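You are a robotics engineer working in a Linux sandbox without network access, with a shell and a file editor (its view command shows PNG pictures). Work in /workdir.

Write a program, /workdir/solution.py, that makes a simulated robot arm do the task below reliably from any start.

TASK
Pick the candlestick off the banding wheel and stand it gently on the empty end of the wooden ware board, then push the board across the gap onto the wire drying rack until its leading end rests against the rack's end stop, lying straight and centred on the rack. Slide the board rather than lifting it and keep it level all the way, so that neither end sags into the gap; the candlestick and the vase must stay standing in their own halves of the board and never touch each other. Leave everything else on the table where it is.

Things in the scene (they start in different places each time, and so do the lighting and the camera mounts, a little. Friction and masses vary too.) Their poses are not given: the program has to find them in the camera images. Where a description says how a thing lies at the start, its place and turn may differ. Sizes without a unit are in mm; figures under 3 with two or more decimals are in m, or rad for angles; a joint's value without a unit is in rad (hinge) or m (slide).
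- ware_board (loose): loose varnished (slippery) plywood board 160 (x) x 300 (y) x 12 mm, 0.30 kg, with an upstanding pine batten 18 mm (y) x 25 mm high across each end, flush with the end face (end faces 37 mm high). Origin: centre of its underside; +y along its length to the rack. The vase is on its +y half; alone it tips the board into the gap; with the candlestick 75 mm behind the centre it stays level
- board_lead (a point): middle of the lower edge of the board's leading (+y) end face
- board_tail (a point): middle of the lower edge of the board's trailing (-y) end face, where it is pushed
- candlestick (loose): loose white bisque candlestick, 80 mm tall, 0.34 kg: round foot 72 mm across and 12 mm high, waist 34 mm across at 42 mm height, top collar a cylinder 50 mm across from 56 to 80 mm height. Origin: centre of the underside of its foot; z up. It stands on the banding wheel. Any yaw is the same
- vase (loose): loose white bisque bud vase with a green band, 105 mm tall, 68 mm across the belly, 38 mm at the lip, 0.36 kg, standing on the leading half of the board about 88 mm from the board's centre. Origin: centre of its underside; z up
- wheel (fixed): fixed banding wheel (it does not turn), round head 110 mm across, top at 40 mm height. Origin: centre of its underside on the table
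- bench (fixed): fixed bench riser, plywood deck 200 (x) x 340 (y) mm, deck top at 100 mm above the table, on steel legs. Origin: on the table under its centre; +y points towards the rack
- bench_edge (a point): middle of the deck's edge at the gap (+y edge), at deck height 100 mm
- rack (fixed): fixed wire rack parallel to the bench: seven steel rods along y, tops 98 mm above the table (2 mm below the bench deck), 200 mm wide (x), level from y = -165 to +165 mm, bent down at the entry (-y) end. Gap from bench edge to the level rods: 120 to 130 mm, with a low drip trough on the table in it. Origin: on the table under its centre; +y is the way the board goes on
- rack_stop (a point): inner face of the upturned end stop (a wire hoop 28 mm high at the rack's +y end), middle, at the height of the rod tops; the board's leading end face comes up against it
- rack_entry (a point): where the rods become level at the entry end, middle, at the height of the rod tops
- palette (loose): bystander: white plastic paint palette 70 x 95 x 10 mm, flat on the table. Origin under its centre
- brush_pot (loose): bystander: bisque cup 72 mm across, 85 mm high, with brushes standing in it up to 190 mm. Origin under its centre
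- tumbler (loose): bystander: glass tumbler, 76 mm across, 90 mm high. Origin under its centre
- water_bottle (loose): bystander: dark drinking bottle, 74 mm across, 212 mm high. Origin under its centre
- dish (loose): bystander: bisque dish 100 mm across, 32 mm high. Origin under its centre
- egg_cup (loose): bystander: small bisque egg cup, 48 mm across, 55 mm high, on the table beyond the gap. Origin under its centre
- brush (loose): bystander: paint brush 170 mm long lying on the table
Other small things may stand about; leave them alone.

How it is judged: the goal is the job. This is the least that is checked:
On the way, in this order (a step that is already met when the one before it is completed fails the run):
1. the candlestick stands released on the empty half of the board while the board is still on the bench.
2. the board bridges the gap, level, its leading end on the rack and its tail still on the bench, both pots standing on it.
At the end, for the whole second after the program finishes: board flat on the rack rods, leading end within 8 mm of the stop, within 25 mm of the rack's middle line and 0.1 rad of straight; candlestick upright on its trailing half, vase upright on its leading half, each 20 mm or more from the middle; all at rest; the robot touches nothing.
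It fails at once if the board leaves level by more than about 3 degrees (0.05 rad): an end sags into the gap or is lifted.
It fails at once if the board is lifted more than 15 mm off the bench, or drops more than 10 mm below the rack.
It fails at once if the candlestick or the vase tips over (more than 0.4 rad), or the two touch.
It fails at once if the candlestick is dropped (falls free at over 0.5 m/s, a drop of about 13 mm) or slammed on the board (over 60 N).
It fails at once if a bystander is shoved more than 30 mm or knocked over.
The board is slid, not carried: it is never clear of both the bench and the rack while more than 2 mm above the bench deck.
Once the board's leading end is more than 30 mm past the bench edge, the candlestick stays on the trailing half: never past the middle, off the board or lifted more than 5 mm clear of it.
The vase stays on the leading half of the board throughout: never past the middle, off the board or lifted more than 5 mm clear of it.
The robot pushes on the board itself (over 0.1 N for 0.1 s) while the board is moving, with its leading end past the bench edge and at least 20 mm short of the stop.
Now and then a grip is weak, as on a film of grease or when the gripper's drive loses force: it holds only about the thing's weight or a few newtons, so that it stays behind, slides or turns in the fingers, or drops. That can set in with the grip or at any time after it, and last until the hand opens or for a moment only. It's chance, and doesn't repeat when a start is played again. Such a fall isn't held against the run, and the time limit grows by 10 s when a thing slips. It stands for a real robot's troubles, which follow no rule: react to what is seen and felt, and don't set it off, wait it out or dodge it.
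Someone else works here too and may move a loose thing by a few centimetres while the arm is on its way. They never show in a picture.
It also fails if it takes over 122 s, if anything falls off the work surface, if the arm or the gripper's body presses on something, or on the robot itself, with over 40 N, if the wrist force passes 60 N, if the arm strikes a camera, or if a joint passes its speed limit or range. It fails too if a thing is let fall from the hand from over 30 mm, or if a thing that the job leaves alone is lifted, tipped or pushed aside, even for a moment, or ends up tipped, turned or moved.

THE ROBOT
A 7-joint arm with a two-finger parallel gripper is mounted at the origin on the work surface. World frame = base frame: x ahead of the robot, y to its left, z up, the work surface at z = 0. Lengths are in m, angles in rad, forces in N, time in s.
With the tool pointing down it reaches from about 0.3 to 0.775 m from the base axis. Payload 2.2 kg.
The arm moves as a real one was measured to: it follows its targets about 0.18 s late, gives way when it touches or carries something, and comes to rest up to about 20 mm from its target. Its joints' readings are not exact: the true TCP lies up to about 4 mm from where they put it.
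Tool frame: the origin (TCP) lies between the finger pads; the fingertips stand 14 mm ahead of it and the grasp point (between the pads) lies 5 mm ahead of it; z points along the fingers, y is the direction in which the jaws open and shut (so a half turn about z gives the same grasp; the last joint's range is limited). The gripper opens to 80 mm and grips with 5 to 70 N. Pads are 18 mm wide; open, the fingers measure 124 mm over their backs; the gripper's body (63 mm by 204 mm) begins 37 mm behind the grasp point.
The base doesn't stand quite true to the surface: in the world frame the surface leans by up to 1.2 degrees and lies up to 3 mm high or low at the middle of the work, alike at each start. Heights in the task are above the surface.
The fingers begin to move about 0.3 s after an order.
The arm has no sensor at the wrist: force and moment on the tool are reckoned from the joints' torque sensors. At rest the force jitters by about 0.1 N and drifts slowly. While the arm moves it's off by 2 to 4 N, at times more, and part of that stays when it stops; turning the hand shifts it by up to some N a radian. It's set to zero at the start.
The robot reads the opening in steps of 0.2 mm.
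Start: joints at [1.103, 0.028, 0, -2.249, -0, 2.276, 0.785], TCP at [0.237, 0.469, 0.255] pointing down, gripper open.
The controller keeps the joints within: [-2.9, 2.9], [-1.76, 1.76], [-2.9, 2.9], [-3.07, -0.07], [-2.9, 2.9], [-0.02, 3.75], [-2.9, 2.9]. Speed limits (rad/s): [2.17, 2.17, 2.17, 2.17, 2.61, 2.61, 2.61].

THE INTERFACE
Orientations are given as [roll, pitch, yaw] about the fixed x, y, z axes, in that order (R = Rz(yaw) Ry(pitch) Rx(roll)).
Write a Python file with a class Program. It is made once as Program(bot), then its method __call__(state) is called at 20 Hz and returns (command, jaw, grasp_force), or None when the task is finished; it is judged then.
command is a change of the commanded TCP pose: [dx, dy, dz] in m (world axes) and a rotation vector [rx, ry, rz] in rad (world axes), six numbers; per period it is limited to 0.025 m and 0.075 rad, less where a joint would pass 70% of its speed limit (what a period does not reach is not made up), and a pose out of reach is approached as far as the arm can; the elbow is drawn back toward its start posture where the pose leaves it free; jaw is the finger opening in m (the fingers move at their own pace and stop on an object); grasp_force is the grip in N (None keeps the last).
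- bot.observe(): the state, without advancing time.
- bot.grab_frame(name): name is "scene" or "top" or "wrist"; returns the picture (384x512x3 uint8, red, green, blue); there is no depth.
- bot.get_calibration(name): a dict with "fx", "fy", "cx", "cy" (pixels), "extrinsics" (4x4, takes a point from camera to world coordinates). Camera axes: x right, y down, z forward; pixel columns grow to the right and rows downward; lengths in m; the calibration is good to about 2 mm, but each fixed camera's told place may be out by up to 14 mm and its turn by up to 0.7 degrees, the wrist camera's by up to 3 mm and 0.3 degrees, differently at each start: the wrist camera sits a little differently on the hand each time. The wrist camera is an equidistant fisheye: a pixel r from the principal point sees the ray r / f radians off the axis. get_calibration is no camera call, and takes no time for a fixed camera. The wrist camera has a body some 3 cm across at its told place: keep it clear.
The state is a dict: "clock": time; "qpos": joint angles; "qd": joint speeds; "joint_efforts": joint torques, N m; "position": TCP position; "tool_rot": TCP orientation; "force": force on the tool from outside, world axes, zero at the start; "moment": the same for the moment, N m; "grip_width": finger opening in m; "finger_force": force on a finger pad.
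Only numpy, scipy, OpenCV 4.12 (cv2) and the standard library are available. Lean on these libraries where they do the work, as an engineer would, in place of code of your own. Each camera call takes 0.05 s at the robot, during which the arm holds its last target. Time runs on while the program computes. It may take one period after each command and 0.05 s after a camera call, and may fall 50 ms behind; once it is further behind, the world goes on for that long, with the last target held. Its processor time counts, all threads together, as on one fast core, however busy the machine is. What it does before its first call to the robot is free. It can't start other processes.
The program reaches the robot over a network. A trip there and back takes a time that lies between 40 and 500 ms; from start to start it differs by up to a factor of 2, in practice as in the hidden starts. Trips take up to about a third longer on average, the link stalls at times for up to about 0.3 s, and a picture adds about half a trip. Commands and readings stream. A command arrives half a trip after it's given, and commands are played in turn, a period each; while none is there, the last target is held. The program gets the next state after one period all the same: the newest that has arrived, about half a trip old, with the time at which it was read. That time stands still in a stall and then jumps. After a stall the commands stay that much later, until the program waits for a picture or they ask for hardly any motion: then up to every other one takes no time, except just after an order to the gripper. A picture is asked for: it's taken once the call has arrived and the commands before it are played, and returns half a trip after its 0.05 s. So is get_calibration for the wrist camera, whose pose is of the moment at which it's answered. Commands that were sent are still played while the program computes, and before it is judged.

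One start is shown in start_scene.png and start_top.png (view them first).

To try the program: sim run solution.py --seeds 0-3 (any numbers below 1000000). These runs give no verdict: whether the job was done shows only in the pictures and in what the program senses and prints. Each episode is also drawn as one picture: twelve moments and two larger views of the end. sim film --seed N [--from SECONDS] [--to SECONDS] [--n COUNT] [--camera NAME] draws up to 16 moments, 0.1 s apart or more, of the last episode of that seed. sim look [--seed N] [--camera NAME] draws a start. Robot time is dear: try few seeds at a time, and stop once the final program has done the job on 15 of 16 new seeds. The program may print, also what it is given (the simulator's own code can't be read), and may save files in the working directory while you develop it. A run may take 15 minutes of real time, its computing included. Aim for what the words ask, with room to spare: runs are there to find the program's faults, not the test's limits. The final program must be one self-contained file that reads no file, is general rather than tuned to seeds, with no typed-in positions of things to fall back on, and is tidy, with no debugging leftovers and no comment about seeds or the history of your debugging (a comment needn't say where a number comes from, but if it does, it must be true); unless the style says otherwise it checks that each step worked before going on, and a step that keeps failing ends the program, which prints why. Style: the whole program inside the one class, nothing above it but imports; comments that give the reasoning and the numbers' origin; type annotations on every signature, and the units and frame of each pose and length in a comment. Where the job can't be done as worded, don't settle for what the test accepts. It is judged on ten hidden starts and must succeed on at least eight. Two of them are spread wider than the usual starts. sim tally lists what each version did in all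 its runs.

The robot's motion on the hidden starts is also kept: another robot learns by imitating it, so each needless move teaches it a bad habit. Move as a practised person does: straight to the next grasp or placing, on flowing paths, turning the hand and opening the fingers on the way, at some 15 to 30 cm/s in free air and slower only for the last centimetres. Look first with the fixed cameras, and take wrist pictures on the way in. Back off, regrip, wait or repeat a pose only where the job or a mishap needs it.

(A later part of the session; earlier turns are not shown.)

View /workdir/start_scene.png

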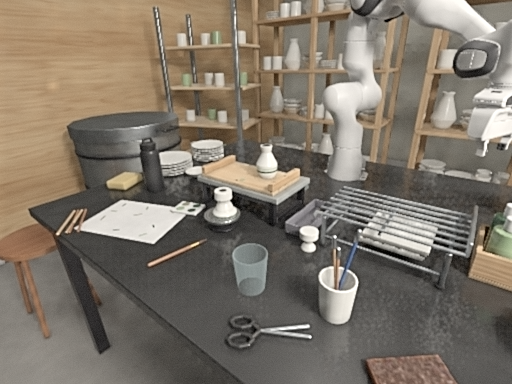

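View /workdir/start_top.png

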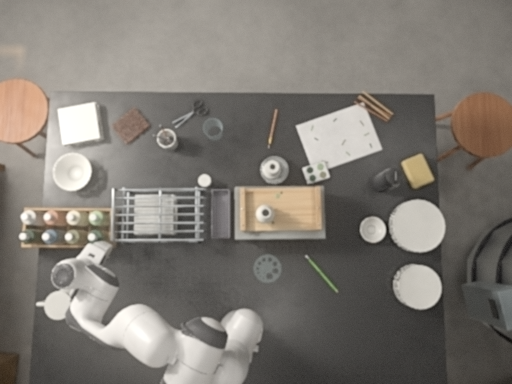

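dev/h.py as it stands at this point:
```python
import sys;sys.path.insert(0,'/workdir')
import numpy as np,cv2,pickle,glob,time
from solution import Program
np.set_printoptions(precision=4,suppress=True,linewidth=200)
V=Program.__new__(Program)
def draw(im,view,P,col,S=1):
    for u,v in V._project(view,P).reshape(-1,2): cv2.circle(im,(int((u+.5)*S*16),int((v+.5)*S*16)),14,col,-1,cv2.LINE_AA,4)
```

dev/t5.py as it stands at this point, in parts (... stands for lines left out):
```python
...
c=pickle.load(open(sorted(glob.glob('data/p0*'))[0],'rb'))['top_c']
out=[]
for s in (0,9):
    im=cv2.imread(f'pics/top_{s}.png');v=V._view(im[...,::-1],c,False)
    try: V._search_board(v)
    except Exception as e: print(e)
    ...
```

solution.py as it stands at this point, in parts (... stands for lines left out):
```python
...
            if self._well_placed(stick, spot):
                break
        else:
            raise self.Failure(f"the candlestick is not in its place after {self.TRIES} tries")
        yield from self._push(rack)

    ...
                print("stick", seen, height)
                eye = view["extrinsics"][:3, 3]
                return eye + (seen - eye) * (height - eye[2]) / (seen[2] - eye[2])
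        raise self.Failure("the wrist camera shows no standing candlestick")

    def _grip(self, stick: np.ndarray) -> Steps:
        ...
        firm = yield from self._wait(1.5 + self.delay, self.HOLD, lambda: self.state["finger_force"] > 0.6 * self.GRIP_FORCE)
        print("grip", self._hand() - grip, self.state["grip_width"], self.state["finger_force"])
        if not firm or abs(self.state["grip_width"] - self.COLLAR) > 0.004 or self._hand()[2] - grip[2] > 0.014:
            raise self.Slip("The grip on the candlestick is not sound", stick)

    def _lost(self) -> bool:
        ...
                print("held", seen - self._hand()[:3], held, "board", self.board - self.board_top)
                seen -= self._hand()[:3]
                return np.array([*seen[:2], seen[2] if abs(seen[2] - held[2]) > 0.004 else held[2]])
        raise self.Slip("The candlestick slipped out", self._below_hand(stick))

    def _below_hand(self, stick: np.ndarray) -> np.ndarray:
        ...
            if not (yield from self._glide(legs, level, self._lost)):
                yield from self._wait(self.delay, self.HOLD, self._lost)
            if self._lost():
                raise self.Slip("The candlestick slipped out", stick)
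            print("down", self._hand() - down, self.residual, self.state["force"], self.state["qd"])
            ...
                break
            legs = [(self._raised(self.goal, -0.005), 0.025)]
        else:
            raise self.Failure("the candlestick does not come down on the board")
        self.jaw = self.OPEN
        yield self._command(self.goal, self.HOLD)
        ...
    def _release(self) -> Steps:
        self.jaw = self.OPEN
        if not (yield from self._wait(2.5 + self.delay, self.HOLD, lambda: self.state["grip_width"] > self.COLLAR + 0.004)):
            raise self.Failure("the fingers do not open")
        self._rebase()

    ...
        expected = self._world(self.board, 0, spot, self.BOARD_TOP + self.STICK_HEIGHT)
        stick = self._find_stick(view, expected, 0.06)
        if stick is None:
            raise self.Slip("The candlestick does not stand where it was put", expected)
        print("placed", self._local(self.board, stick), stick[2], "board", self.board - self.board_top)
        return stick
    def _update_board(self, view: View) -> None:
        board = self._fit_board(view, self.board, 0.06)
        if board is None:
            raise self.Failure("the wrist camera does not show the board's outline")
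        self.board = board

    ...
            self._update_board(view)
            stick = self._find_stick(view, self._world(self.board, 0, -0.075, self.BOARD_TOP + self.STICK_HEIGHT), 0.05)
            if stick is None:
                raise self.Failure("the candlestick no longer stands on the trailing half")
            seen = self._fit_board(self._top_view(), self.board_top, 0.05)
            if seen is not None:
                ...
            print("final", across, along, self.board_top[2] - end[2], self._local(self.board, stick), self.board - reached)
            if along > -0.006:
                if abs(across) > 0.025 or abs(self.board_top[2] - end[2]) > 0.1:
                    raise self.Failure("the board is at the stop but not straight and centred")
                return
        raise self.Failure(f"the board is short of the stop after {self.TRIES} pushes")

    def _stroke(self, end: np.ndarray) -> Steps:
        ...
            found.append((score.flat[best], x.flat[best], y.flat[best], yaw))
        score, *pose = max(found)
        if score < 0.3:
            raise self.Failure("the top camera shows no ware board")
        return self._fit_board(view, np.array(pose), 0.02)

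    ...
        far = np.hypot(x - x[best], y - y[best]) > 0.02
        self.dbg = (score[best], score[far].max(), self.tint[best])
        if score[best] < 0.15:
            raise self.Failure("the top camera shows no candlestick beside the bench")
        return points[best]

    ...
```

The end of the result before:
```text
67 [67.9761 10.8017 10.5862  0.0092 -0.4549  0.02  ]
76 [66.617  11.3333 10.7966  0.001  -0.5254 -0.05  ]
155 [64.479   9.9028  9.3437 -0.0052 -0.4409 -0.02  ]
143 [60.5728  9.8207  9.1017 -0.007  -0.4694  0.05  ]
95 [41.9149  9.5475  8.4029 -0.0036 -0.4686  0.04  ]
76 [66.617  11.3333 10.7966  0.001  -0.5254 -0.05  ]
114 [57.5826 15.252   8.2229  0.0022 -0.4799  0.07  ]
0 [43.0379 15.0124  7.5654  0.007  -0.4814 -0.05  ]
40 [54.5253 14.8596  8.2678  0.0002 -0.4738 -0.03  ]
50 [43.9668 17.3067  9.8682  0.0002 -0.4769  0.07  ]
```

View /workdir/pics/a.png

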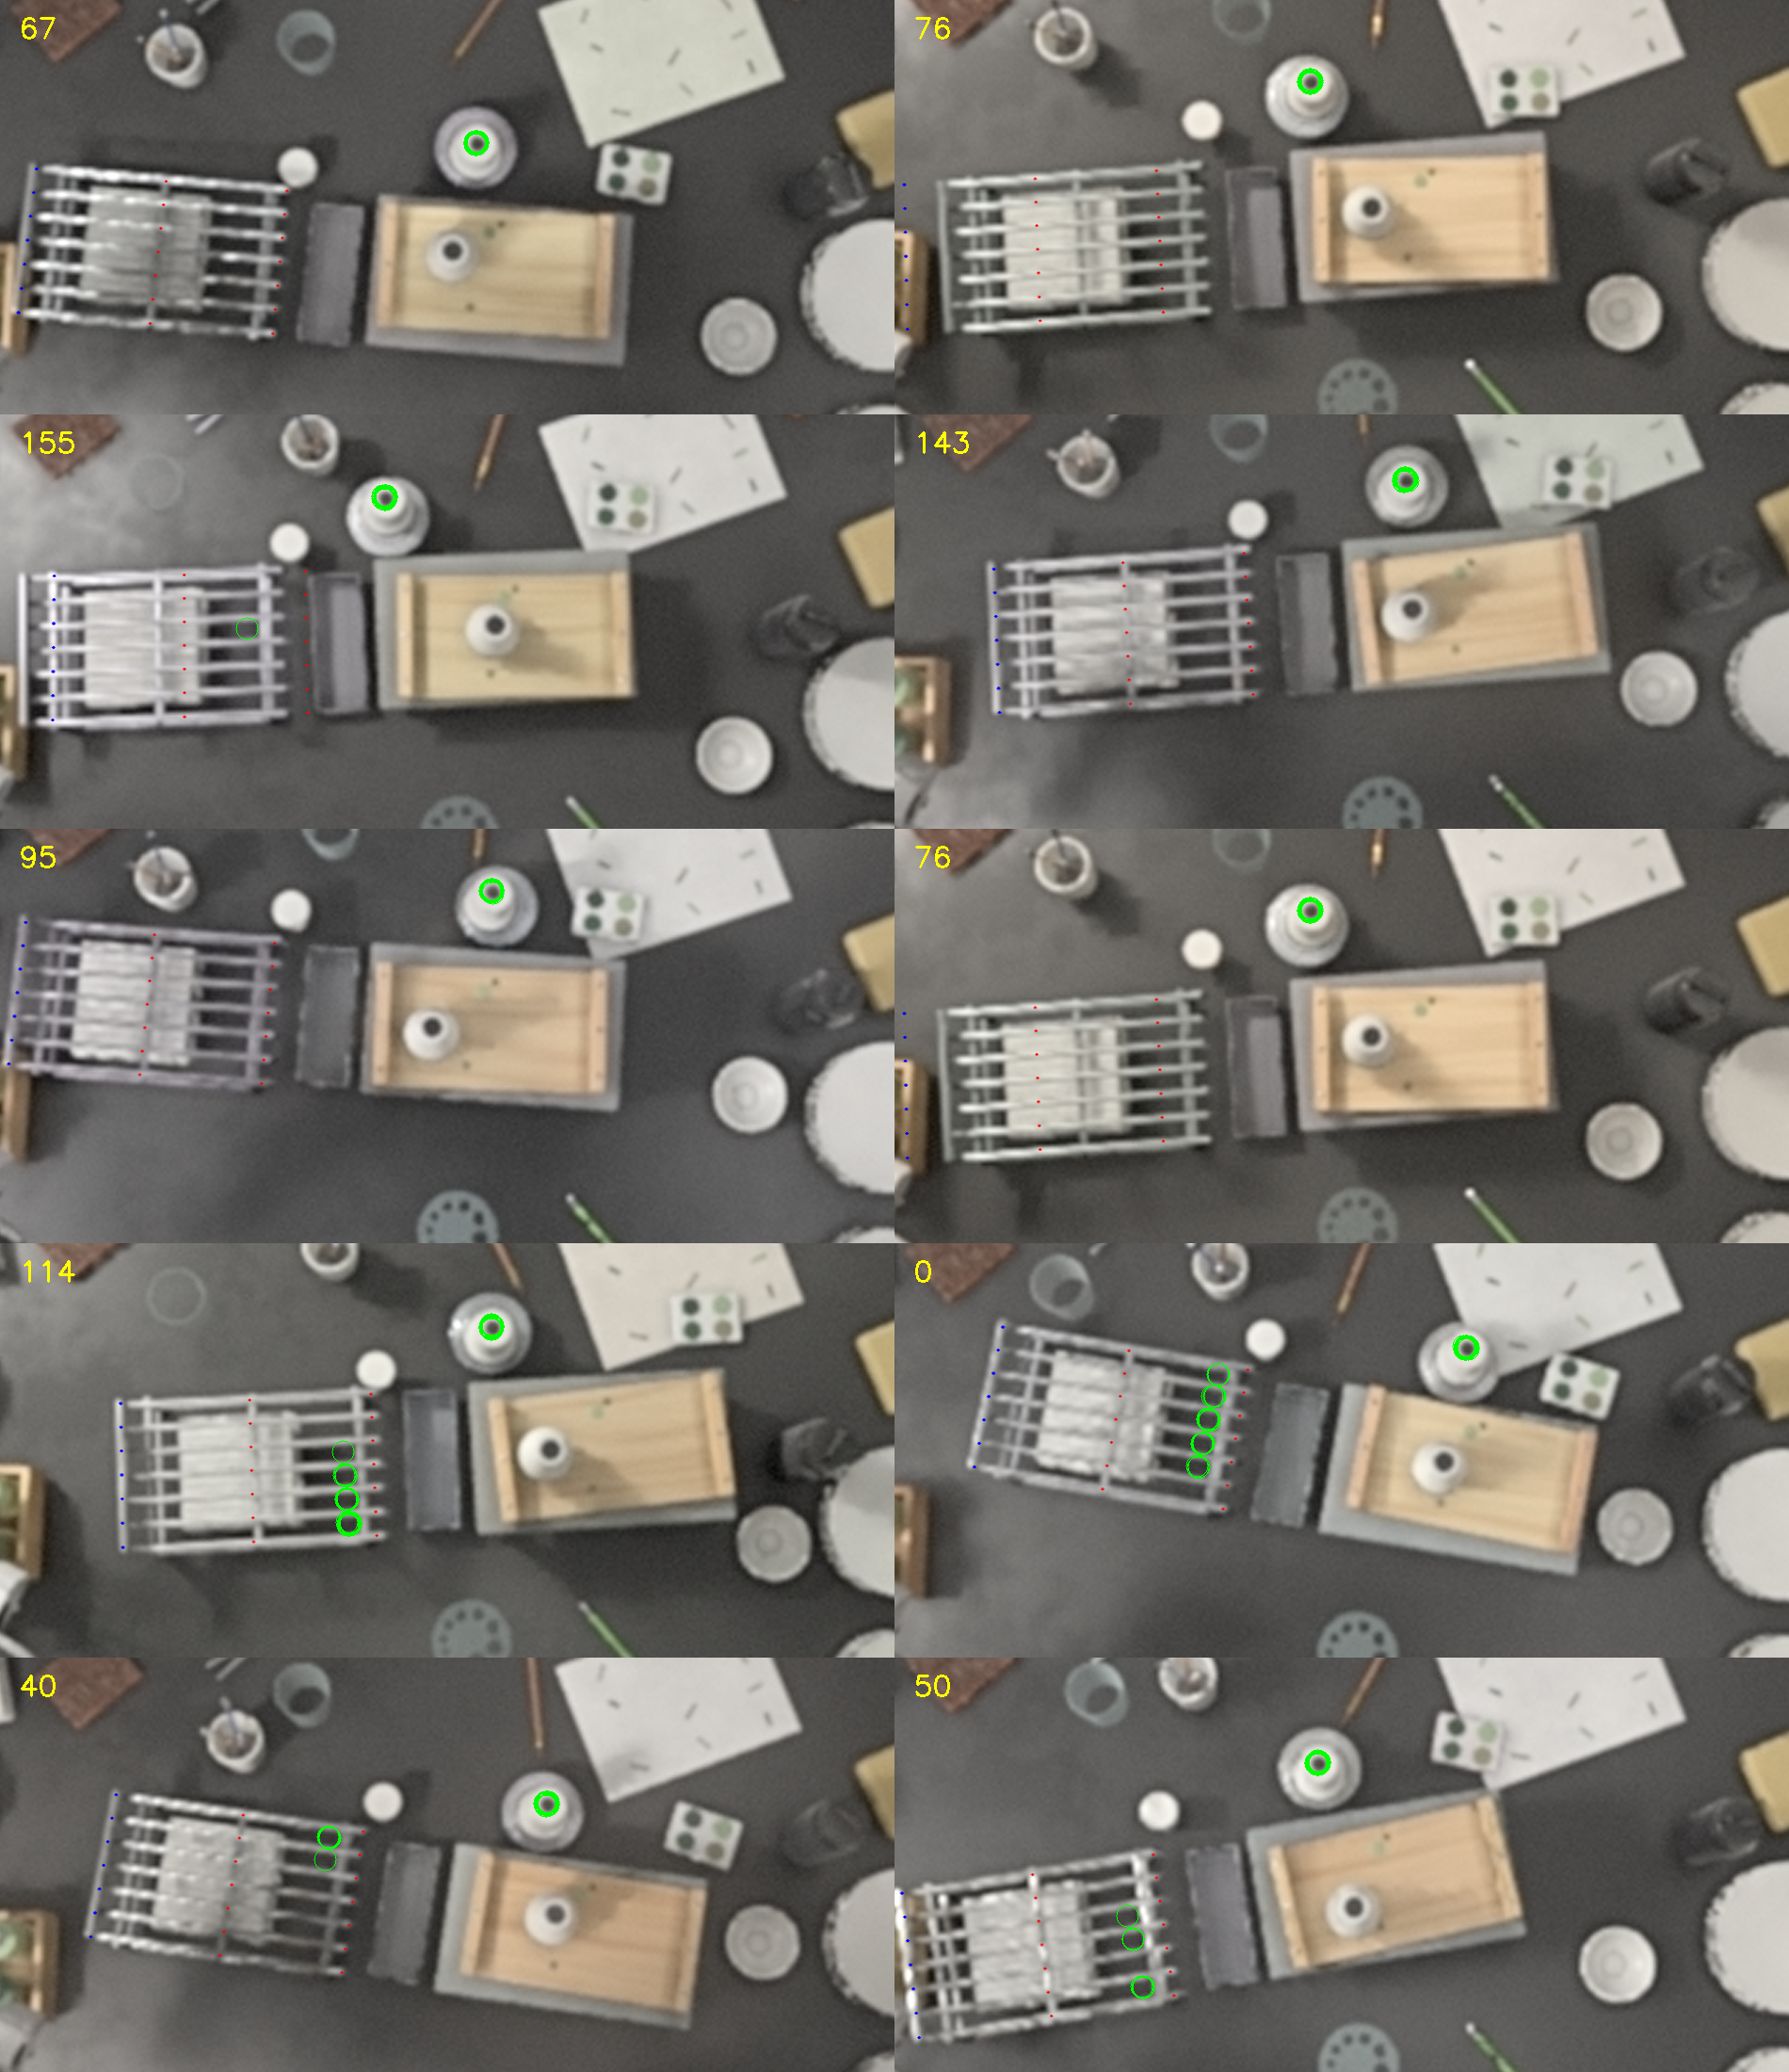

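```bash
cd /workdir; cp solution.py dev/v1.py; cat > solution.py <<'E'
from collections.abc import Callable, Generator
from typing import Any

import cv2
import numpy as np
from scipy.ndimage import gaussian_filter1d
from scipy.optimize import least_squares
from scipy.spatial.transform import Rotation


class Program:
    """Stands the candlestick on the ware board, then pushes the board onto the rack.

    The top camera gives the layout. Its places are good relative to each other but may be
    some 30 mm out as a whole, so whatever the hand touches is measured again with the wrist
    camera on the way in. The board is pushed with both open fingers: two contacts 80 mm
    apart make it follow the hand's place and heading.

    Units are m, rad, s and N throughout.
    - hand pose: [x, y, z, roll - pi, pitch, yaw] of the TCP, world frame.
    - flat pose: [x, y, yaw] of the board's or the rack's centre, world frame; in its own
      frame x is across and +y is the way the board travels.
    - stick: [x, y, z] of the middle of the candlestick's top face, world frame.
    - height: above the work surface.
    """

    Steps = Generator[tuple, None, Any]  # a step of the job: yields one command a period
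    View = dict[str, Any]  # a picture's layers together with its camera's calibration

    class Failure(Exception):
        """The job cannot go on; the text says why."""

    class Slip(Exception):
        """The candlestick got away. Arguments: what happened, and the stick to look near."""

    PERIOD = 0.05  # s
    TRIES = 4  # of placing the candlestick, and of pushing the board home

    # From the task: heights and sizes, m.
    DECK, BOARD_TOP, BATTEN_TOP, WHEEL_TOP = 0.100, 0.112, 0.137, 0.040
    HALF_WIDTH, HALF_LENGTH = 0.080, 0.150  # of the board
    STICK_HEIGHT, COLLAR, VASE_HEIGHT = 0.080, 0.050, 0.105
    STOP = 0.165  # y of the end stop, rack frame
    TIP_AHEAD, PAD_HALF_WIDTH, OPEN = 0.014, 0.009, 0.080  # of the gripper

    # Measured in pictures, m.
    SOCKET_RADIUS = 0.012  # the dark disc in the candlestick's top
    ROD_PITCH = 0.032

    # The surface's lean, which is alike at each start, from touching rack, board and
    # candlestick: world z (m) at x = 0.5, y = 0, and the slopes along x and y.
    SURFACE = (0.0014, -0.012, -0.004)

    GRIP_FORCE = 35.0  # N, ten times the candlestick's weight
    GRIP_DEPTH = 0.017  # m, TCP below the top: pads on the collar, palm 15 mm clear

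    # Heights of the TCP, m.
    LOOK_HEIGHT = 0.195  # the gripper's body (32 mm higher) clears vase and bottle
    CARRY_HEIGHT = 0.222  # the candlestick's foot (63 mm lower) clears the battens by 22 mm

    # Pushing. The bottle may stand 60 mm behind the board, so the wrist camera faces forward,
    # over the candlestick. The hand leans back (rad) to keep it some 15 mm clear of that: only
    # a little at the start, where the fingertips overlap the batten by 16 mm, and more once
    # away from the bottle, which lets the fingertips down to the middle of the end face.
    START_LEAN, START_HEIGHT = 0.14, 0.134
    PUSH_LEAN, PUSH_HEIGHT = 0.25, 0.129
    OVERTRAVEL = 0.030  # m of target past the stop; the arm gives way, pressing with about 10 N
    AIM_OFF = 0.007  # m along the rack's +x: the mean miss to -x measured without it

    # Which axes of a hand pose have their following error corrected; never one in contact.
    FREE = np.array([1, 1, 1, 1, 1, 1])
    HOLD = np.array([0, 0, 0, 0, 0, 0])
    NOT_Y = np.array([1, 0, 1, 1, 1, 1])
    NOT_Z = np.array([1, 1, 0, 1, 1, 1])

    def __init__(self, bot: Any) -> None:
        self.bot = bot
        self.lens = bot.get_calibration("wrist")
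        self.state = bot.observe()
        self.mount = np.linalg.inv(self._tool_frame()) @ self.lens["extrinsics"]  # camera to tool
        self.jaw = self.OPEN  # m
        self.delay = 0.55  # s from a command to its effect showing in the state; learnt on the way
        self.board = np.zeros(3)  # flat pose, as the hand and its camera see it
        self.board_top = np.zeros(3)  # flat pose, as the top camera sees it
        self._restart_following()
        self.steps = self._job()

    def __call__(self, state: dict[str, Any]) -> tuple | None:
        if state["clock"] >= self.state["clock"]:
            self.state = state
        try:
            return next(self.steps, None)
        except self.Failure as reason:
            print(f"Stopped: {reason}.")
            return None

    # ------------------------------------------------------------------ the job

    def _job(self) -> Steps:
        top = self._top_view()
        self.board = self.board_top = self._search_board(top)
        rack = self._find_rack(top, self.board)
        # The gap is up to 130 mm and the board's half 150 mm, so the load must balance near the
        # middle: 5 mm behind it, as the push tips the board forward. The 0.34 kg candlestick
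        # offsets the 0.36 kg vase (1 kg in all), within limits that keep it clear of the vase
        # and its foot 13 mm from the batten. spot is its y in the board frame.
        vase_y = self._find_vase(top, self.board)[1]
        spot = float(np.clip((-0.005 - 0.36 * vase_y) / 0.34, -0.083, -0.065))
        yield from self._load_board(self._search_stick(top, self.board), spot)
        yield from self._push_home(rack)

    def _load_board(self, stick: np.ndarray, spot: float) -> Steps:
        """Gets the candlestick from near stick to y = spot in the board frame."""
        for attempt in range(self.TRIES):
            seen = yield from self._approach(stick)
            if attempt == 0:  # the top camera is as far out for the board as for the candlestick
                self.board = self.board + [*(seen - stick)[:2], 0]
            try:
                if self._well_placed(seen, spot):
                    self._update_board_top()
                else:
                    yield from self._grip(seen)
                    held = yield from self._carry(seen)
                    yield from self._set_down(held, spot)
                stick = yield from self._inspect(spot)
                if self._well_placed(stick, spot):
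                    return
                print("The candlestick stands off its place; moving it.")
            except self.Slip as slip:
                mishap, stick = slip.args
                print(f"{mishap}; looking for it again.")
        raise self.Failure(f"the candlestick is not in its place after {self.TRIES} tries")

    def _push_home(self, rack: np.ndarray) -> Steps:
        """Pushes the board to the stop of rack (flat pose, top camera) and checks the result."""
        end = self._flat(rack, 0.0, self.STOP - self.HALF_LENGTH)
        for _ in range(self.TRIES):
            yield from self._stroke(self._flat(end, self.AIM_OFF, 0.0))
            yield from self._withdraw()
            view = yield from self._wrist_view()
            self._update_board(view)
            trailing = self._world(self.board, 0.0, -0.075, self.BOARD_TOP + self.STICK_HEIGHT)
            if self._find_stick(view, trailing, 0.05) is None:
                raise self.Failure("the candlestick no longer stands on the trailing half")
            self._update_board_top()
            across, along = self._local(end, self.board_top)
            if along > -0.006:
                if abs(across) > 0.025 or abs(self.board_top[2] - end[2]) > 0.1:
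                    raise self.Failure("the board is at the stop but not straight and centred")
                print(f"Done: the board is at the stop, {1000 * abs(across):.0f} mm off the middle.")
                return
            print(f"The board is {-1000 * along:.0f} mm short of the stop; pushing again.")
        raise self.Failure(f"the board is short of the stop after {self.TRIES} pushes")

    # ------------------------------------------------------------------ candlestick

    def _on_board(self, point: np.ndarray) -> bool:
        """Whether a world point is over the board."""
        x, y = self._local(self.board, point)
        return abs(x) < self.HALF_WIDTH and abs(y) < self.HALF_LENGTH and point[2] > self.BATTEN_TOP

    def _well_placed(self, stick: np.ndarray, spot: float) -> bool:
        """Whether it stands near enough to spot: 15 mm off moves the balance by 5 mm."""
        x, y = self._local(self.board, stick)
        rise = stick[2] - self._ground(stick) - self.BOARD_TOP - self.STICK_HEIGHT
        return abs(x) < 0.03 and abs(y - spot) < 0.015 and abs(rise) < 0.012

    def _grip_yaw(self, stick: np.ndarray) -> float:
        """World yaw of the hand that turns the narrow side of its body to the vase."""
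        return self.board[2] + (np.pi / 2 if self._on_board(stick) else 0.0)

    def _lost(self) -> bool:
        """Whether the fingers have closed past the collar."""
        return self.state["grip_width"] < self.COLLAR - 0.006

    def _approach(self, stick: np.ndarray) -> Steps:
        """Goes above where the candlestick is thought to be; returns the stick seen from there."""
        self.jaw = self.OPEN
        hover = self._pose([*stick[:2], max(stick[2] + 0.07, self.LOOK_HEIGHT)], self._grip_yaw(stick))
        legs = [(self._raised(self.goal, max(hover[2] - self.goal[2], 0.0)), 0.2)]
        back = self.goal[:2] - hover[:2]
        if np.linalg.norm(back) > 0.1:  # stay above the vase and the brushes until 80 mm short
            via = hover[:2] + 0.08 * back / np.linalg.norm(back)
            legs.append((self._pose([*via, max(self.goal[2], hover[2])], hover[5]), 0.28))
        yield from self._glide([*legs, (hover, 0.2)], self.FREE)

        view = yield from self._wrist_view()
        eye = view["extrinsics"][:3, 3]
        for support in (self.WHEEL_TOP, self.BOARD_TOP, 0.0):
            z = support + self.STICK_HEIGHT + self._ground(stick)
            seen = self._find_stick(view, np.array([*stick[:2], z]), 0.1)
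            if seen is not None and abs(seen[2] - z) < 0.018:
                # What it stands on gives the range better than the socket's size does.
                return eye + (seen - eye) * (z - eye[2]) / (seen[2] - eye[2])
        raise self.Failure("the wrist camera shows no standing candlestick")

    def _grip(self, stick: np.ndarray) -> Steps:
        """Comes down around the collar, closes, and checks the grip."""
        grip = self._pose(stick - [0, 0, self.GRIP_DEPTH], self._grip_yaw(stick))
        # Over the candlestick by the time the fingertips are 27 mm above its top.
        legs = [(self._raised(grip, 0.058), 0.12), (self._raised(grip, 0.015), 0.1), (grip, 0.05)]
        yield from self._glide(legs, self.FREE)

        def firm() -> bool:
            return self.state["finger_force"] > 0.6 * self.GRIP_FORCE

        self.jaw = 0.0  # the arm settles in the 0.7 s the fingers take to reach the collar
        yield from self._wait(0.4, self.FREE)
        yield from self._wait(1.0 + self.delay, self.HOLD, firm)
        on_collar = abs(self.state["grip_width"] - self.COLLAR) < 0.004 and self._hand()[2] - grip[2] < 0.014
        print("DBG grip", self._hand() - grip, stick)
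        if not (firm() and on_collar):
            yield from self._release()
            raise self.Slip("The grip on the candlestick is not sound", stick)

    def _carry(self, stick: np.ndarray) -> Steps:
        """Carries it to above the board; returns the vector from the TCP to its top, world axes."""
        held = np.array([0.0, 0.0, stick[2] - self._hand()[2]])
        across = self.board[2] + np.pi / 2
        # From 45 mm beside the middle line the camera sees the tail past the candlestick.
        look = self._pose(self._world(self.board, 0.045, -0.085, self.CARRY_HEIGHT), across)
        legs = [(self._raised(self.goal, look[2] - self.goal[2]), 0.2)]
        if not self._on_board(stick):  # round the vase, turning the hand on the way
            via = self._world(self.board, 0.13, -0.06, self.CARRY_HEIGHT)
            legs.append((self._pose(via, across - 0.55), 0.22))
        lost_at = yield from self._glide([*legs, (look, 0.2)], self.FREE, self._lost)

        if lost_at is None:
            view = yield from self._wrist_view()
            self._update_board(view)
            tcp = self._hand()[:3]
            if not self._lost():
                seen = self._find_stick(view, tcp + held, 0.03)
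                print("DBG held", held, None if seen is None else seen - tcp)
                if seen is None:  # held high, the socket is partly behind the gripper's body
                    return held
                # The range from the socket's size is good to 4 mm; more than that is a slide.
                seen -= tcp
                return seen if abs(seen[2] - held[2]) > 0.006 else np.array([*seen[:2], held[2]])
            lost_at = tcp
        if np.linalg.norm(lost_at[:2] - stick[:2]) < 0.025:
            raise self.Slip("The candlestick stayed behind", stick)
        raise self.Slip("The candlestick slipped out", np.array([*lost_at[:2], self.BOARD_TOP + self.STICK_HEIGHT]))

    def _set_down(self, held: np.ndarray, spot: float) -> Steps:
        """Lowers it at y = spot in the board frame until the board bears it, and lets go."""
        stick = self._world(self.board, 0.0, spot, self.BOARD_TOP + self.STICK_HEIGHT)
        down = self._pose(stick - held, self.board[2] + np.pi / 2)

        def borne() -> bool:  # joint friction alone leaves the hand up to 5 mm above its goal
            return self._hand()[2] - self.goal[2] > 0.007 and abs(self.state["qd"]).max() < 0.02

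        def over() -> bool:
            return self._lost() or borne()

        # The target goes 9 mm past the touch, which takes the weight off the compliant arm.
        legs = [(self._raised(down, 0.032), 0.12), (self._raised(down, 0.006), 0.08),
                (self._raised(down, -0.009), 0.03)]
        for _ in range(self.TRIES):
            if (yield from self._glide(legs, self.NOT_Z, self._lost)) is None:
                yield from self._wait(self.delay - 0.25, self.HOLD, self._lost)
                yield from self._wait(0.5, self.HOLD, over)
            if self._lost():
                raise self.Slip("The candlestick slipped out", stick)
            print("DBG down", self._hand() - down, self.delay)
            if borne():
                break
            legs = [(self._raised(self.goal, -0.005), 0.03)]
        else:
            raise self.Failure("the candlestick does not come down on the board")
        self.jaw = self.OPEN
        yield self._command(self.goal, self.HOLD)
        self._update_board_top()  # while the fingers open
        yield from self._release()

    def _release(self) -> Steps:
        """Opens the hand in place, until the fingers are seen to be on their way."""
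        self.jaw = self.OPEN

        def parted() -> bool:
            return self.state["grip_width"] > self.COLLAR + 0.004

        yield from self._wait(2.0 + self.delay, self.HOLD, parted)
        if not parted():
            raise self.Failure("the fingers do not open")
        self._restart_following()

    def _inspect(self, spot: float) -> Steps:
        """Looks at candlestick and tail on the way to the push; returns the stick."""
        before = self.board
        look = self._push_pose(before, -0.018, self.LOOK_HEIGHT + 0.01, self.START_LEAN)
        yield from self._glide([(look, 0.15)], self.FREE)
        view = yield from self._wrist_view()
        self._update_board(view)
        if np.linalg.norm((self.board - before)[:2]) > 0.012:  # moved since the last look
            self._update_board_top()
        expected = self._world(self.board, 0.0, spot, self.BOARD_TOP + self.STICK_HEIGHT)
        stick = self._find_stick(view, expected, 0.06)
        if stick is None:
            raise self.Slip("The candlestick does not stand where it was put", expected)
        print("DBG placed", self._local(self.board, stick), spot, stick[2], self.board - self.board_top)
        return stick

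    # ------------------------------------------------------------------ pushing

    def _push_pose(self, board: np.ndarray, gap: float, height: float, lean: float) -> np.ndarray:
        """Hand pose with the fingertips gap behind the tail face of board (flat pose)."""
        reach = self.PAD_HALF_WIDTH + self.TIP_AHEAD * np.sin(lean)
        point = self._world(board, 0.0, -self.HALF_LENGTH - reach - gap, height)
        return self._pose(point, board[2] + np.pi / 2, lean)

    def _stroke(self, end: np.ndarray) -> Steps:
        """In one motion: down behind the tail, then on to end (flat pose, top camera)."""
        behind = self._push_pose(self.board, 0.007, self.START_HEIGHT, self.START_LEAN)
        touch = self._push_pose(self.board, -0.005, self.START_HEIGHT, self.START_LEAN)
        legs = [(self._raised(behind, 0.045), 0.12), (self._raised(behind, 0.015), 0.1),
                (behind, 0.05), (touch, 0.03)]
        # The way is planned as the top camera sees it, and shifted to start at the true tail.
        shift = touch - self._push_pose(self.board_top, -0.005, self.START_HEIGHT, self.START_LEAN)
        x0, y0 = self._local(end, self.board_top)
        stations = [*np.arange(y0 + 0.02, -0.03, 0.02), -0.015, self.OVERTRAVEL]
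        for y in (y for y in stations if y > y0 + 0.01):
            # Offset and skew fade over 80% of the way, gently enough to keep both fingers on.
            left = 1 - self._ease((y - y0) / max(-0.8 * y0, 0.1))
            board = self._flat(end, x0 * left, y) + [0, 0, (self.board_top[2] - end[2]) * left]
            away = self._ease((y - y0) / 0.12)
            height = self.START_HEIGHT + (self.PUSH_HEIGHT - self.START_HEIGHT) * away
            lean = self.START_LEAN + (self.PUSH_LEAN - self.START_LEAN) * away
            speed = 0.04 if y > 0 else 0.06 if y < y0 + 0.03 else 0.12
            legs.append((self._push_pose(board, 0.0, height, lean) + shift, speed))

        ahead = np.array([-np.sin(end[2]), np.cos(end[2]), 0.0])
        resting = self.state["force"] @ ahead

        def trouble() -> bool:
            """Fingertips on top of the batten, or far more force than sliding's 3 N."""
            tcp = self._hand()[:3]
            high = tcp[2] - self._ground(tcp) - self.TIP_AHEAD > self.BATTEN_TOP - 0.004
            riding = high and (tcp - touch[:3]) @ ahead > 0.005 and self.goal[2] < touch[2] + 0.005
            return riding or resting - self.state["force"] @ ahead > 20

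        yield from self._glide(legs, self.NOT_Y, trouble)
        yield from self._wait(self.delay - 0.2, self.HOLD)  # until the state shows where it ended

    def _withdraw(self) -> Steps:
        """Backs off the tail before rising, so as not to lift it; the board is where it was pushed to."""
        hand = self._hand()
        print("DBG end", hand, self.state["force"], self.goal - hand)
        facing = np.array([*hand[:2], hand[5] - np.pi / 2])
        reached = self._flat(facing, 0.0, self.HALF_LENGTH + self.PAD_HALF_WIDTH)
        self.board_top = self.board_top + reached - self.board
        self.board = reached
        back = self._push_pose(reached, 0.012, hand[2] - self._ground(hand), self.PUSH_LEAN)
        look = self._push_pose(reached, 0.0, self.LOOK_HEIGHT + 0.02, self.START_LEAN)
        yield from self._glide([(back, 0.1), (self._raised(back, 0.025), 0.15), (look, 0.15)], self.HOLD)

    @staticmethod
    def _ease(part: float) -> float:
        """Smooth step from 0 to 1."""
        part = min(part, 1.0)
        return part * part * (3 - 2 * part)

    # ------------------------------------------------------------------ frames

    @staticmethod
    def _pose(point: Any, yaw: float, lean: float = 0.0) -> np.ndarray:
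        """Hand pose at a world point, pointing down but for a lean away from its camera."""
        return np.array([*point, 0.0, -lean, yaw])

    @staticmethod
    def _raised(pose: np.ndarray, by: float) -> np.ndarray:
        """The hand pose moved along world z."""
        return pose + [0, 0, by, 0, 0, 0]

    @staticmethod
    def _rotation(pose: np.ndarray) -> Rotation:
        """Tool to world, for a hand pose."""
        return Rotation.from_euler("xyz", pose[3:] + [np.pi, 0, 0])

    def _hand(self) -> np.ndarray:
        """The hand pose that the robot reports."""
        roll, pitch, yaw = self.state["tool_rot"]
        return np.array([*self.state["position"], roll % (2 * np.pi) - np.pi, pitch, yaw])

    def _tool_frame(self) -> np.ndarray:
        """4x4, tool to world, as reported."""
        frame = np.eye(4)
        frame[:3, :3] = self._rotation(self._hand()).as_matrix()
        frame[:3, 3] = self.state["position"]
        return frame

    def _ground(self, points: np.ndarray) -> np.ndarray:
        """World z of the surface under world points."""
        level, slope_x, slope_y = self.SURFACE
        return level + slope_x * (points[..., 0] - 0.5) + slope_y * points[..., 1]

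    def _world(self, frame: np.ndarray, x: Any, y: Any, height: Any) -> np.ndarray:
        """World points for x, y in the frame of a flat pose, at a height; arrays broadcast."""
        c, s = np.cos(frame[2]), np.sin(frame[2])
        points = np.stack(np.broadcast_arrays(frame[0] + c * x - s * y, frame[1] + s * x + c * y, height), -1)
        points[..., 2] += self._ground(points)
        return points

    @staticmethod
    def _local(frame: np.ndarray, point: Any) -> np.ndarray:
        """[x, y] of a world point in the frame of a flat pose."""
        c, s = np.cos(frame[2]), np.sin(frame[2])
        dx, dy = point[0] - frame[0], point[1] - frame[1]
        return np.array([c * dx + s * dy, c * dy - s * dx])

    def _flat(self, frame: np.ndarray, x: float, y: float) -> np.ndarray:
        """The flat pose moved by x, y in its own frame."""
        return np.array([*self._world(frame, x, y, 0.0)[:2], frame[2]])

    # ------------------------------------------------------------------ motion

    def _restart_following(self) -> None:
        """With the arm at rest, takes where it is as where it is meant to be."""
        self.goal = self._hand()  # hand pose wanted
        self.offset = np.zeros(6)  # how far the arm stays from its target, per axis
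        self.targets = [self.goal]  # hand poses commanded
        self.times = [self.state["clock"]]  # s, when each was

    def _command(self, goal: np.ndarray, free: np.ndarray) -> tuple:
        """One period's command towards goal (hand pose), corrected for sag and joint friction.

        The reported pose is compared with the target of one delay ago, so that the network's
        and the arm's lag is not taken for an error.
        """
        clock = self.state["clock"]
        when = clock - self.delay + np.linspace(-0.15, 0.15, 5)
        past = np.array([np.interp(when, self.times, axis) for axis in np.transpose(self.targets)])
        speed = (past[:, -1] - past[:, 0]) / 0.3
        error = self._hand() - past.mean(axis=1) - self.offset
        pace = np.linalg.norm(speed[:3])
        if pace > 0.07 and free.all():  # in a quick free move, error along the way is one of timing
            self.delay = float(np.clip(self.delay - 0.15 * (error[:3] @ speed[:3]) / pace**2, 0.25, 1.3))
        # The offset is learnt in about 0.5 s, but hardly on an axis that moves (0.03 m/s,
        # 0.15 rad/s), and no further than the arm is known to be out (0.025 m, 0.06 rad).
        trust = free / (1 + (speed / np.repeat([0.03, 0.15], 3)) ** 2)
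        limit = np.repeat([0.025, 0.06], 3)
        self.offset = np.clip(self.offset + 0.1 * trust * error, -limit, limit)

        last, target = self.targets[-1], goal - self.offset
        turn = (self._rotation(target) * self._rotation(last).inv()).as_rotvec()
        self.goal = goal
        self.targets = [*self.targets[-60:], target]
        self.times = [*self.times[-60:], max(self.times[-1] + self.PERIOD, clock)]
        return np.concatenate([target[:3] - last[:3], turn]), self.jaw, self.GRIP_FORCE

    def _glide(self, legs: list[tuple[np.ndarray, float]], free: np.ndarray,
               until: Callable[[], bool] | None = None) -> Steps:
        """Flows through legs of (hand pose, m/s), turning at up to 1.1 rad/s.

        Smoothing over 0.55 s rounds the corners, the start and the stop. If until comes true,
        brakes and returns the TCP's world position at that moment; else returns None.
        """
        poses = np.array([self.goal] + [pose for pose, _ in legs])
        moves = np.diff(poses, axis=0)
        spans = np.maximum(np.linalg.norm(moves[:, :3], axis=1) / [speed for _, speed in legs],
                           np.linalg.norm(moves[:, 3:], axis=1) / 1.1)
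        knots = np.concatenate([[0.0], np.cumsum(spans + 1e-6)])
        window = np.hanning(13)[1:-1]
        margin = (len(window) - 1) * self.PERIOD
        ticks = np.arange(self.PERIOD - margin, knots[-1] + margin + self.PERIOD, self.PERIOD)
        path = [np.convolve(np.interp(ticks, knots, axis), window / window.sum(), "valid") for axis in poses.T]
        for pose in np.transpose(path):
            if until is not None and until():
                where, step = self._hand()[:3], pose - self.goal
                for share in (0.75, 0.5, 0.25):
                    yield self._command(self.goal + share * step, self.HOLD)
                return where
            yield self._command(pose, free)
        return None

    def _wait(self, seconds: float, free: np.ndarray, until: Callable[[], bool] | None = None) -> Steps:
        """Keeps the goal for that long, or until until comes true."""
        for _ in range(round(seconds / self.PERIOD)):
            if until is not None and until():
                return
            yield self._command(self.goal, free)

    # ------------------------------------------------------------------ pictures

    def _top_view(self) -> View:
        image = self.bot.grab_frame("top")
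        self.state = self.bot.observe()
        return self._view(image, self.bot.get_calibration("top"), False)

    def _wrist_view(self) -> Steps:
        """Returns a View. It is taken at rest, as only then the state gives the camera's pose."""

        def still() -> bool:
            return abs(self.state["qd"]).max() < 0.08

        yield from self._wait(0.3, self.HOLD)
        image = self.bot.grab_frame("wrist")
        self.state = self.bot.observe()
        yield from self._wait(1.0, self.HOLD, still)  # after a stall the state may be an old one
        self._restart_following()
        return self._view(image, dict(self.lens, extrinsics=self._tool_frame() @ self.mount), True)

    @staticmethod
    def _view(image: np.ndarray, calibration: dict[str, Any], fisheye: bool) -> View:
        """Layers: grey; warm (red less blue); wood and green, which shade hardly changes."""
        red, green, blue = cv2.split(image.astype(np.float32))
        grey = (red + green + blue) / 3
        return dict(calibration, fisheye=fisheye, grey=grey, warm=red - blue,
                    wood=(red - blue) / (grey + 20), green=(green - (red + blue) / 2) / (grey + 20))

    @staticmethod
    def _project(view: View, points: np.ndarray) -> np.ndarray:
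        """Pixels (column, row) of world points."""
        camera = view["extrinsics"]
        ray = (points - camera[:3, 3]) @ camera[:3, :3]
        if view["fisheye"]:
            off_axis = np.maximum(np.hypot(ray[..., 0], ray[..., 1]), 1e-9)
            scale = np.arctan2(off_axis, ray[..., 2]) / off_axis
        else:
            scale = 1 / ray[..., 2]
        return ray[..., :2] * scale[..., None] * [view["fx"], view["fy"]] + [view["cx"], view["cy"]]

    def _sample(self, view: View, layer: str, points: np.ndarray) -> np.ndarray:
        """A layer's values at a 2-D array of world points."""
        pixels = self._project(view, points).astype(np.float32)
        return cv2.remap(view[layer], pixels, None, cv2.INTER_LINEAR, borderMode=cv2.BORDER_REPLICATE)

    @staticmethod
    def _grid(xs: tuple[float, float], ys: tuple[float, float], step: float) -> list[np.ndarray]:
        """x and y (m) of a grid over two ranges, x along the first axis."""
        axes = (np.arange(round(low / step), round(high / step) + 1) * step for low, high in (xs, ys))
        return np.meshgrid(*axes, indexing="ij")

    # ------------------------------------------------------------------ finding the board

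    def _update_board(self, view: View) -> None:
        """Refits the board in a wrist view; someone may have moved it by a few centimetres."""
        board = self._fit_board(view, self.board, 0.06)
        if board is None:
            raise self.Failure("the wrist camera does not show the board's outline")
        self.board = board

    def _update_board_top(self) -> None:
        """Refits the board in a new top view, unless the arm hides too much of it."""
        board = self._fit_board(self._top_view(), self.board_top, 0.06)
        print("DBG top", None if board is None else board - self.board_top)
        if board is not None:
            self.board_top = board

    def _search_board(self, view: View) -> np.ndarray:
        """Flat pose of the wooden rectangle of the board's size, anywhere ahead of the arm."""
        step = 0.005
        x, y = self._grid((0.1, 0.95), (-0.75, 0.75), step)
        # The wood layer is about 0.3 on the board and under 0.1 on grey and white things.
        wood = np.clip((self._sample(view, "wood", self._world(np.zeros(3), x, y, 0.12)) - 0.1) / 0.2, 0, 1)
        patch = self._grid((-0.21, 0.21), (-0.21, 0.21), step)
        found = []
        for yaw in np.arange(-0.6, 0.61, 0.06):
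            across, along = np.abs(self._local(np.array([0, 0, yaw]), patch))
            outside = np.maximum(across - self.HALF_WIDTH, along - self.HALF_LENGTH)
            inside, around = outside < 0, (outside > 0.005) & (outside < 0.025)
            score = cv2.filter2D(wood, -1, inside / inside.sum() - around / around.sum())
            best = score.argmax()
            found.append((score.flat[best], x.flat[best], y.flat[best], yaw))
        score, *guess = max(found)
        board = self._fit_board(view, np.array(guess), 0.02) if score > 0.3 else None
        if board is None:
            raise self.Failure("the top camera shows no ware board")
        return board

    def _outline(self, view: View, board: np.ndarray) -> np.ndarray:
        """The board's silhouette: rows x, y, height and outward normal x, y, board frame.

        It follows a face's lower edge where the camera sees that face, else its upper edge.
        """
        eye = self._local(board, view["extrinsics"][:3, 3])
        points = []
        for side in (-1, 1):
            height = self.DECK if side * eye[0] > self.HALF_WIDTH else self.BOARD_TOP
            points += [(side * self.HALF_WIDTH, y, height, side, 0) for y in np.linspace(-0.12, 0.12, 49)]
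            height = self.DECK if side * eye[1] > self.HALF_LENGTH else self.BATTEN_TOP
            points += [(x, side * self.HALF_LENGTH, height, 0, side) for x in np.linspace(-0.072, 0.072, 49)]
        return np.transpose(points)

    def _edges(self, view: View, board: np.ndarray, rise: float, shifts: np.ndarray) -> tuple[np.ndarray, np.ndarray]:
        """The outline, raised by rise, and how sharply wood ends at shifts (m) along each normal."""
        outline = self._outline(view, board)
        x, y, height, nx, ny = outline[:, :, None]

        def points(out: np.ndarray) -> np.ndarray:
            return self._world(board, x + nx * out, y + ny * out, height + rise)

        blur = 0.001 if view["fisheye"] else 0.003  # m, about a pixel
        sigma = blur / (shifts[1] - shifts[0])
        warm = self._sample(view, "warm", points(shifts))
        fall = -sigma * gaussian_filter1d(warm, sigma, axis=1, order=1, mode="nearest")
        # Colour is smeared over several pixels, so wood and not-wood are tested five apart.
        inner = self._sample(view, "wood", points(shifts - 5 * blur))
        outer = self._sample(view, "wood", points(shifts + 5 * blur))
        pixels = self._project(view, points(shifts))
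        in_picture = ((pixels > 2) & (pixels < np.array(view["warm"].shape[::-1]) - 3)).all(axis=-1)
        return outline, np.maximum(fall, 0) * (in_picture & (inner - outer > 0.08) & (outer < 0.65 * inner))

    def _fit_board(self, view: View, guess: np.ndarray, reach: float) -> np.ndarray | None:
        """Flat pose of the partly hidden board within reach (m) of guess, or None."""
        # Coarse: for each turn, the sides vote for a shift across and the ends for one along.
        step = 0.002
        shifts = np.arange(-reach - 0.02, reach + 0.02 + step / 2, step)
        trials = np.arange(-reach, reach + step / 2, step)
        (x, y, _, nx, ny), edges = self._edges(view, guess, 0.0, shifts)
        edges = gaussian_filter1d(edges / (edges.max(axis=1, keepdims=True) + 1.0), 1.5, axis=1)
        found = []
        for turn in np.arange(-0.2, 0.201, 0.02):
            moved = (nx + ny)[:, None] * trials + (turn * (x * ny - y * nx))[:, None]
            index = np.clip(np.rint((moved - shifts[0]) / step).astype(int), 0, len(shifts) - 1)
            votes = np.take_along_axis(edges, index, axis=1)
            across, along = votes[nx != 0].sum(axis=0), votes[ny != 0].sum(axis=0)
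            found.append((across.max() + along.max(), trials[across.argmax()], trials[along.argmax()], turn))
        _, dx, dy, turn = max(found)

        fit = np.append(self._flat(guess, dx, dy) + [0, 0, turn], 0.0)
        for span in (0.010, 0.006):
            fit, on_sides, on_ends = self._refine_board(view, fit, span)
        print("DBG fit", on_sides, on_ends)
        return fit[:3] if on_sides >= 15 and on_ends >= 6 else None

    def _refine_board(self, view: View, fit: np.ndarray, span: float) -> tuple[np.ndarray, int, int]:
        """Robust fit of [flat pose, rise] to the edges within span (m) of the outline.

        Also returns how many points on the sides and on the ends agree to within 2 mm.
        """
        shifts = np.arange(-span, span + 1e-5, 0.00025)
        outline, edges = self._edges(view, fit[:3], fit[3], shifts)
        peak = edges.argmax(axis=1)
        good = (edges.max(axis=1) > 1.5) & (peak > 0) & (peak < len(shifts) - 1)
        x, y, height, nx, ny = outline[:, good]
        seen = self._world(fit, x + nx * shifts[peak[good]], y + ny * shifts[peak[good]], height + fit[3])
        eye = view["extrinsics"][:3, 3]
        stiffness = 0.2 if view["fisheye"] else 100.0  # only the near camera can tell the rise

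        def misfit(trial: np.ndarray) -> np.ndarray:
            points = eye + (seen - eye) * (1 + (trial[3] - fit[3]) / (seen[:, 2:] - eye[2]))
            u, v = self._local(trial, points.T)
            return np.append((u - x) * nx + (v - y) * ny, stiffness * trial[3])

        result = least_squares(misfit, fit, loss="cauchy", f_scale=0.001, x_scale=[1, 1, 8, 1], max_nfev=20)
        agree = np.abs(result.fun[:-1]) < 0.002
        return result.x, int(agree[nx != 0].sum()), int(agree[ny != 0].sum())

    # ------------------------------------------------------------------ finding the rest

    def _ridge(self, view: View, points: np.ndarray, beside: np.ndarray) -> np.ndarray:
        """How much brighter world points are than both their neighbours at +-beside."""
        left, middle, right = (self._sample(view, "grey", points + side * beside) for side in (-1, 0, 1))
        return middle - np.maximum(left, right)

    def _find_rack(self, view: View, board: np.ndarray) -> np.ndarray:
        """Flat pose of the rack: seven bright rods, half a bench, a gap and half a rack ahead."""
        guess = self._flat(board, 0.0, 0.170 + 0.125 + self.STOP)
        sideways = np.array([np.cos(board[2]), np.sin(board[2]), 0.0])
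        forward = np.array([-sideways[1], sideways[0], 0.0])
        rods = np.arange(-3, 4) * self.ROD_PITCH
        rod_height = 0.095  # of their axes

        step = 0.002
        x, y = (axis[:, ::3] for axis in self._grid((-0.19, 0.19), (-0.15, 0.15), step))
        comb = np.rint(rods / step).astype(int)
        middles = np.arange(comb[-1], len(x) - comb[-1])
        found = []
        for turn in np.arange(-0.2, 0.201, 0.01):
            points = self._world(guess + [0, 0, turn], x, y, rod_height)
            lines = np.clip(self._ridge(view, points, 0.012 * sideways), -10, 60).mean(axis=1)
            score = lines[middles[:, None] + comb].mean(axis=1) + lines[middles[:, None] + comb].min(axis=1)
            found.append((score.max(), x[middles[score.argmax()], 0], turn))
        score, across, turn = max(found)
        if score < 10:  # grey levels; a rack scores over 25
            raise self.Failure("the top camera shows no rack beyond the board")
        rack = self._flat(guess + [0, 0, turn], across, 0.0)

        # Along the rack: roughly from where the rods begin, then exactly from the hoop's wire
        # and the two outer cross bars. Their y and heights are measured in pictures.
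        shifts = np.arange(-0.09, 0.09, 0.001)
        points = self._world(rack, rods[1:-1, None], shifts - 0.170, rod_height)
        present = np.clip(np.median(self._ridge(view, points, 0.014 * sideways), axis=0), 0, 30)
        start = shifts[gaussian_filter1d(present, 6, order=1, mode="nearest")[:].argmax()]
        self.dbg = [start]
        votes = np.zeros(len(shifts))
        for along, height in ((-0.140, 0.089), (0.125, 0.089), (0.168, 0.123)):
            points = self._world(rack, rods[:-1, None] + self.ROD_PITCH / 2, shifts + along, height)
            votes += np.sqrt(np.clip(np.median(self._ridge(view, points, 0.01 * forward), axis=0), 0, None))
        votes = gaussian_filter1d(votes, 1.5) * (np.abs(shifts - start) < 0.015)
        self.dbg += [shifts[votes.argmax()], votes.max(), score]
        return self._flat(rack, 0.0, shifts[votes.argmax()])

    def _find_vase(self, view: View, board: np.ndarray) -> np.ndarray:
        """[x, y] in the board frame of the vase's dark mouth, over the leading half."""
        x, y = self._grid((-0.07, 0.07), (0.0, 0.125), 0.002)
        grey = self._sample(view, "grey", self._world(board, x, y, self.BOARD_TOP + self.VASE_HEIGHT))
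        best = (cv2.GaussianBlur(grey, (0, 0), 3.5) - cv2.GaussianBlur(grey, (0, 0), 8)).argmin()
        return np.array([x.flat[best], y.flat[best]])

    def _socket_scores(self, view: View, points: np.ndarray, step: float) -> np.ndarray:
        """How like the socket each point of a level grid (pitch step) is; the socket scores about 0.45.

        It is a dark core in an unbroken white ring, and not green like the palette's wells.
        """
        grey, green = self._sample(view, "grey", points), self._sample(view, "green", points)
        radius = np.hypot(*self._grid((-0.021, 0.021), (-0.021, 0.021), step))
        core = (radius < 0.005).astype(np.uint8)
        ring = ((radius > 0.015) & (radius < 0.020)).astype(np.uint8)
        white = cv2.erode(grey, ring, borderType=cv2.BORDER_CONSTANT, borderValue=0)
        tint = cv2.filter2D(green, -1, core / core.sum() - ring / ring.sum())
        return (white - cv2.dilate(grey, core)) / (white + 30) - 6 * np.maximum(tint - 0.02, 0)

    def _search_stick(self, view: View, board: np.ndarray) -> np.ndarray:
        """The stick in a top view, at the wheel's height on either side of the bench."""
        step = 0.0015
        x, y = self._grid((-0.36, 0.36), (-0.33, 0.33), step)
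        points = self._world(board, x, y, self.WHEEL_TOP + self.STICK_HEIGHT)
        score = self._socket_scores(view, points, step) * (np.abs(x) > self.HALF_WIDTH + 0.02)
        best = np.unravel_index(score.argmax(), score.shape)
        self.dbg = (score[best], score[np.hypot(x - x[best], y - y[best]) > 0.02].max())
        if score[best] < 0.15:
            raise self.Failure("the top camera shows no candlestick beside the bench")
        return points[best]

    def _find_stick(self, view: View, guess: np.ndarray, reach: float) -> np.ndarray | None:
        """The upright stick in a wrist view, within reach (m) of guess, or None."""
        step = 0.0015
        x, y = self._grid((-reach - 0.02, reach + 0.02), (-reach - 0.02, reach + 0.02), step)
        points = guess + np.stack([x, y, np.zeros_like(x)], -1)
        score = self._socket_scores(view, points, step) * (np.hypot(x, y) < reach)
        for _ in range(3):
            best = np.unravel_index(score.argmax(), score.shape)
            if score[best] < 0.1:
                break
            stick = self._fit_socket(view, points[best])
            if stick is not None:
                return stick
            score[np.hypot(x - x[best], y - y[best]) < 0.015] = 0
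        return None

    def _fit_socket(self, view: View, centre: np.ndarray) -> np.ndarray | None:
        """The stick from the socket's rim around centre (world); None unless a level circle fits.

        The rim's apparent radius, against the true one, gives the range.
        """
        angles = np.linspace(0, 2 * np.pi, 48, endpoint=False)
        spokes = np.stack([np.cos(angles), np.sin(angles), np.zeros_like(angles)], -1)
        radii = np.arange(0.003, 0.021, 0.0001)
        grey = self._sample(view, "grey", centre + spokes[:, None] * radii[:, None])
        rim = spokes[:, :2] * radii[gaussian_filter1d(grey, 5, axis=1, order=1).argmax(axis=1), None]

        def misfit(circle: np.ndarray) -> np.ndarray:
            return np.linalg.norm(rim - circle[:2], axis=1) - circle[2]

        result = least_squares(misfit, [0, 0, self.SOCKET_RADIUS], loss="cauchy", f_scale=0.0003)
        scale = self.SOCKET_RADIUS / result.x[2]
        if np.median(np.abs(result.fun)) > 0.0006 or not 0.7 < scale < 1.45:
            return None
        eye = view["extrinsics"][:3, 3]
        return eye + (centre + [*result.x[:2], 0] - eye) * scale
E
cat > dev/t9.py <<'E'
from h import *
import io,contextlib
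c=pickle.load(open(sorted(glob.glob('data/p0*'))[0],'rb'))['top_c']
rows=[]
for s in range(180):
    im=cv2.imread(f'pics/top_{s}.png');v=V._view(im[...,::-1],c,False);t=time.time()
    with contextlib.redirect_stdout(io.StringIO()): b=V._search_board(v)
    r=V._find_rack(v,b);d=V.dbg;k=V._search_stick(v,b)
    rows.append([d[0]-d[1],d[2],d[3],*V._local(r,b),b[2]-r[2],*V.dbg,*V._local(b,k),time.time()-t])
R=np.array(rows);print(np.percentile(R,[0,2,50,98,100],axis=0));print(R[[67,76,155,143,95]]);print(np.argsort(-abs(R[:,0]-np.median(R[:,0])))[:8])
E
python3 dev/t9.py
```

```text
[[-0.014   0.8289 25.7169 -0.0224 -0.5244 -0.07    0.4131  0.036   0.132  -0.012   0.1169]
 [-0.014   1.4578 29.6371 -0.0178 -0.5199 -0.06    0.4233  0.0586  0.1511  0.0011  0.1236]
 [-0.0025 11.7426 43.7846  0.0002 -0.4718 -0.      0.4685  0.1621  0.1815  0.0788  0.1349]
 [ 0.014  23.996  91.9639  0.0195 -0.4475  0.07    0.5063  0.2634  0.204   0.1581  0.1461]
 [ 0.014  28.4123 99.7661  0.0262 -0.4434  0.07    0.5137  0.2818  0.2145  0.1755  0.1627]]
[[-0.004  10.837  67.9818  0.0092 -0.4549  0.02    0.482   0.0515  0.168   0.0345  0.1361]
 [-0.007  10.8585 66.3499  0.001  -0.4714 -0.05    0.4631  0.0979  0.189   0.1515  0.1367]
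 [ 0.014   9.1729 64.4173 -0.0052 -0.4949 -0.02    0.4524  0.1488  0.189   0.1665  0.1272]
 [-0.009  10.2973 60.2541 -0.009  -0.4694  0.05    0.4693  0.2136  0.183   0.0675  0.133 ]
 [-0.008   9.5551 41.6908 -0.0036 -0.4686  0.04    0.431   0.2442  0.1845  0.003   0.1399]]
[ 2  8 13 19 24 23 21 32]
```

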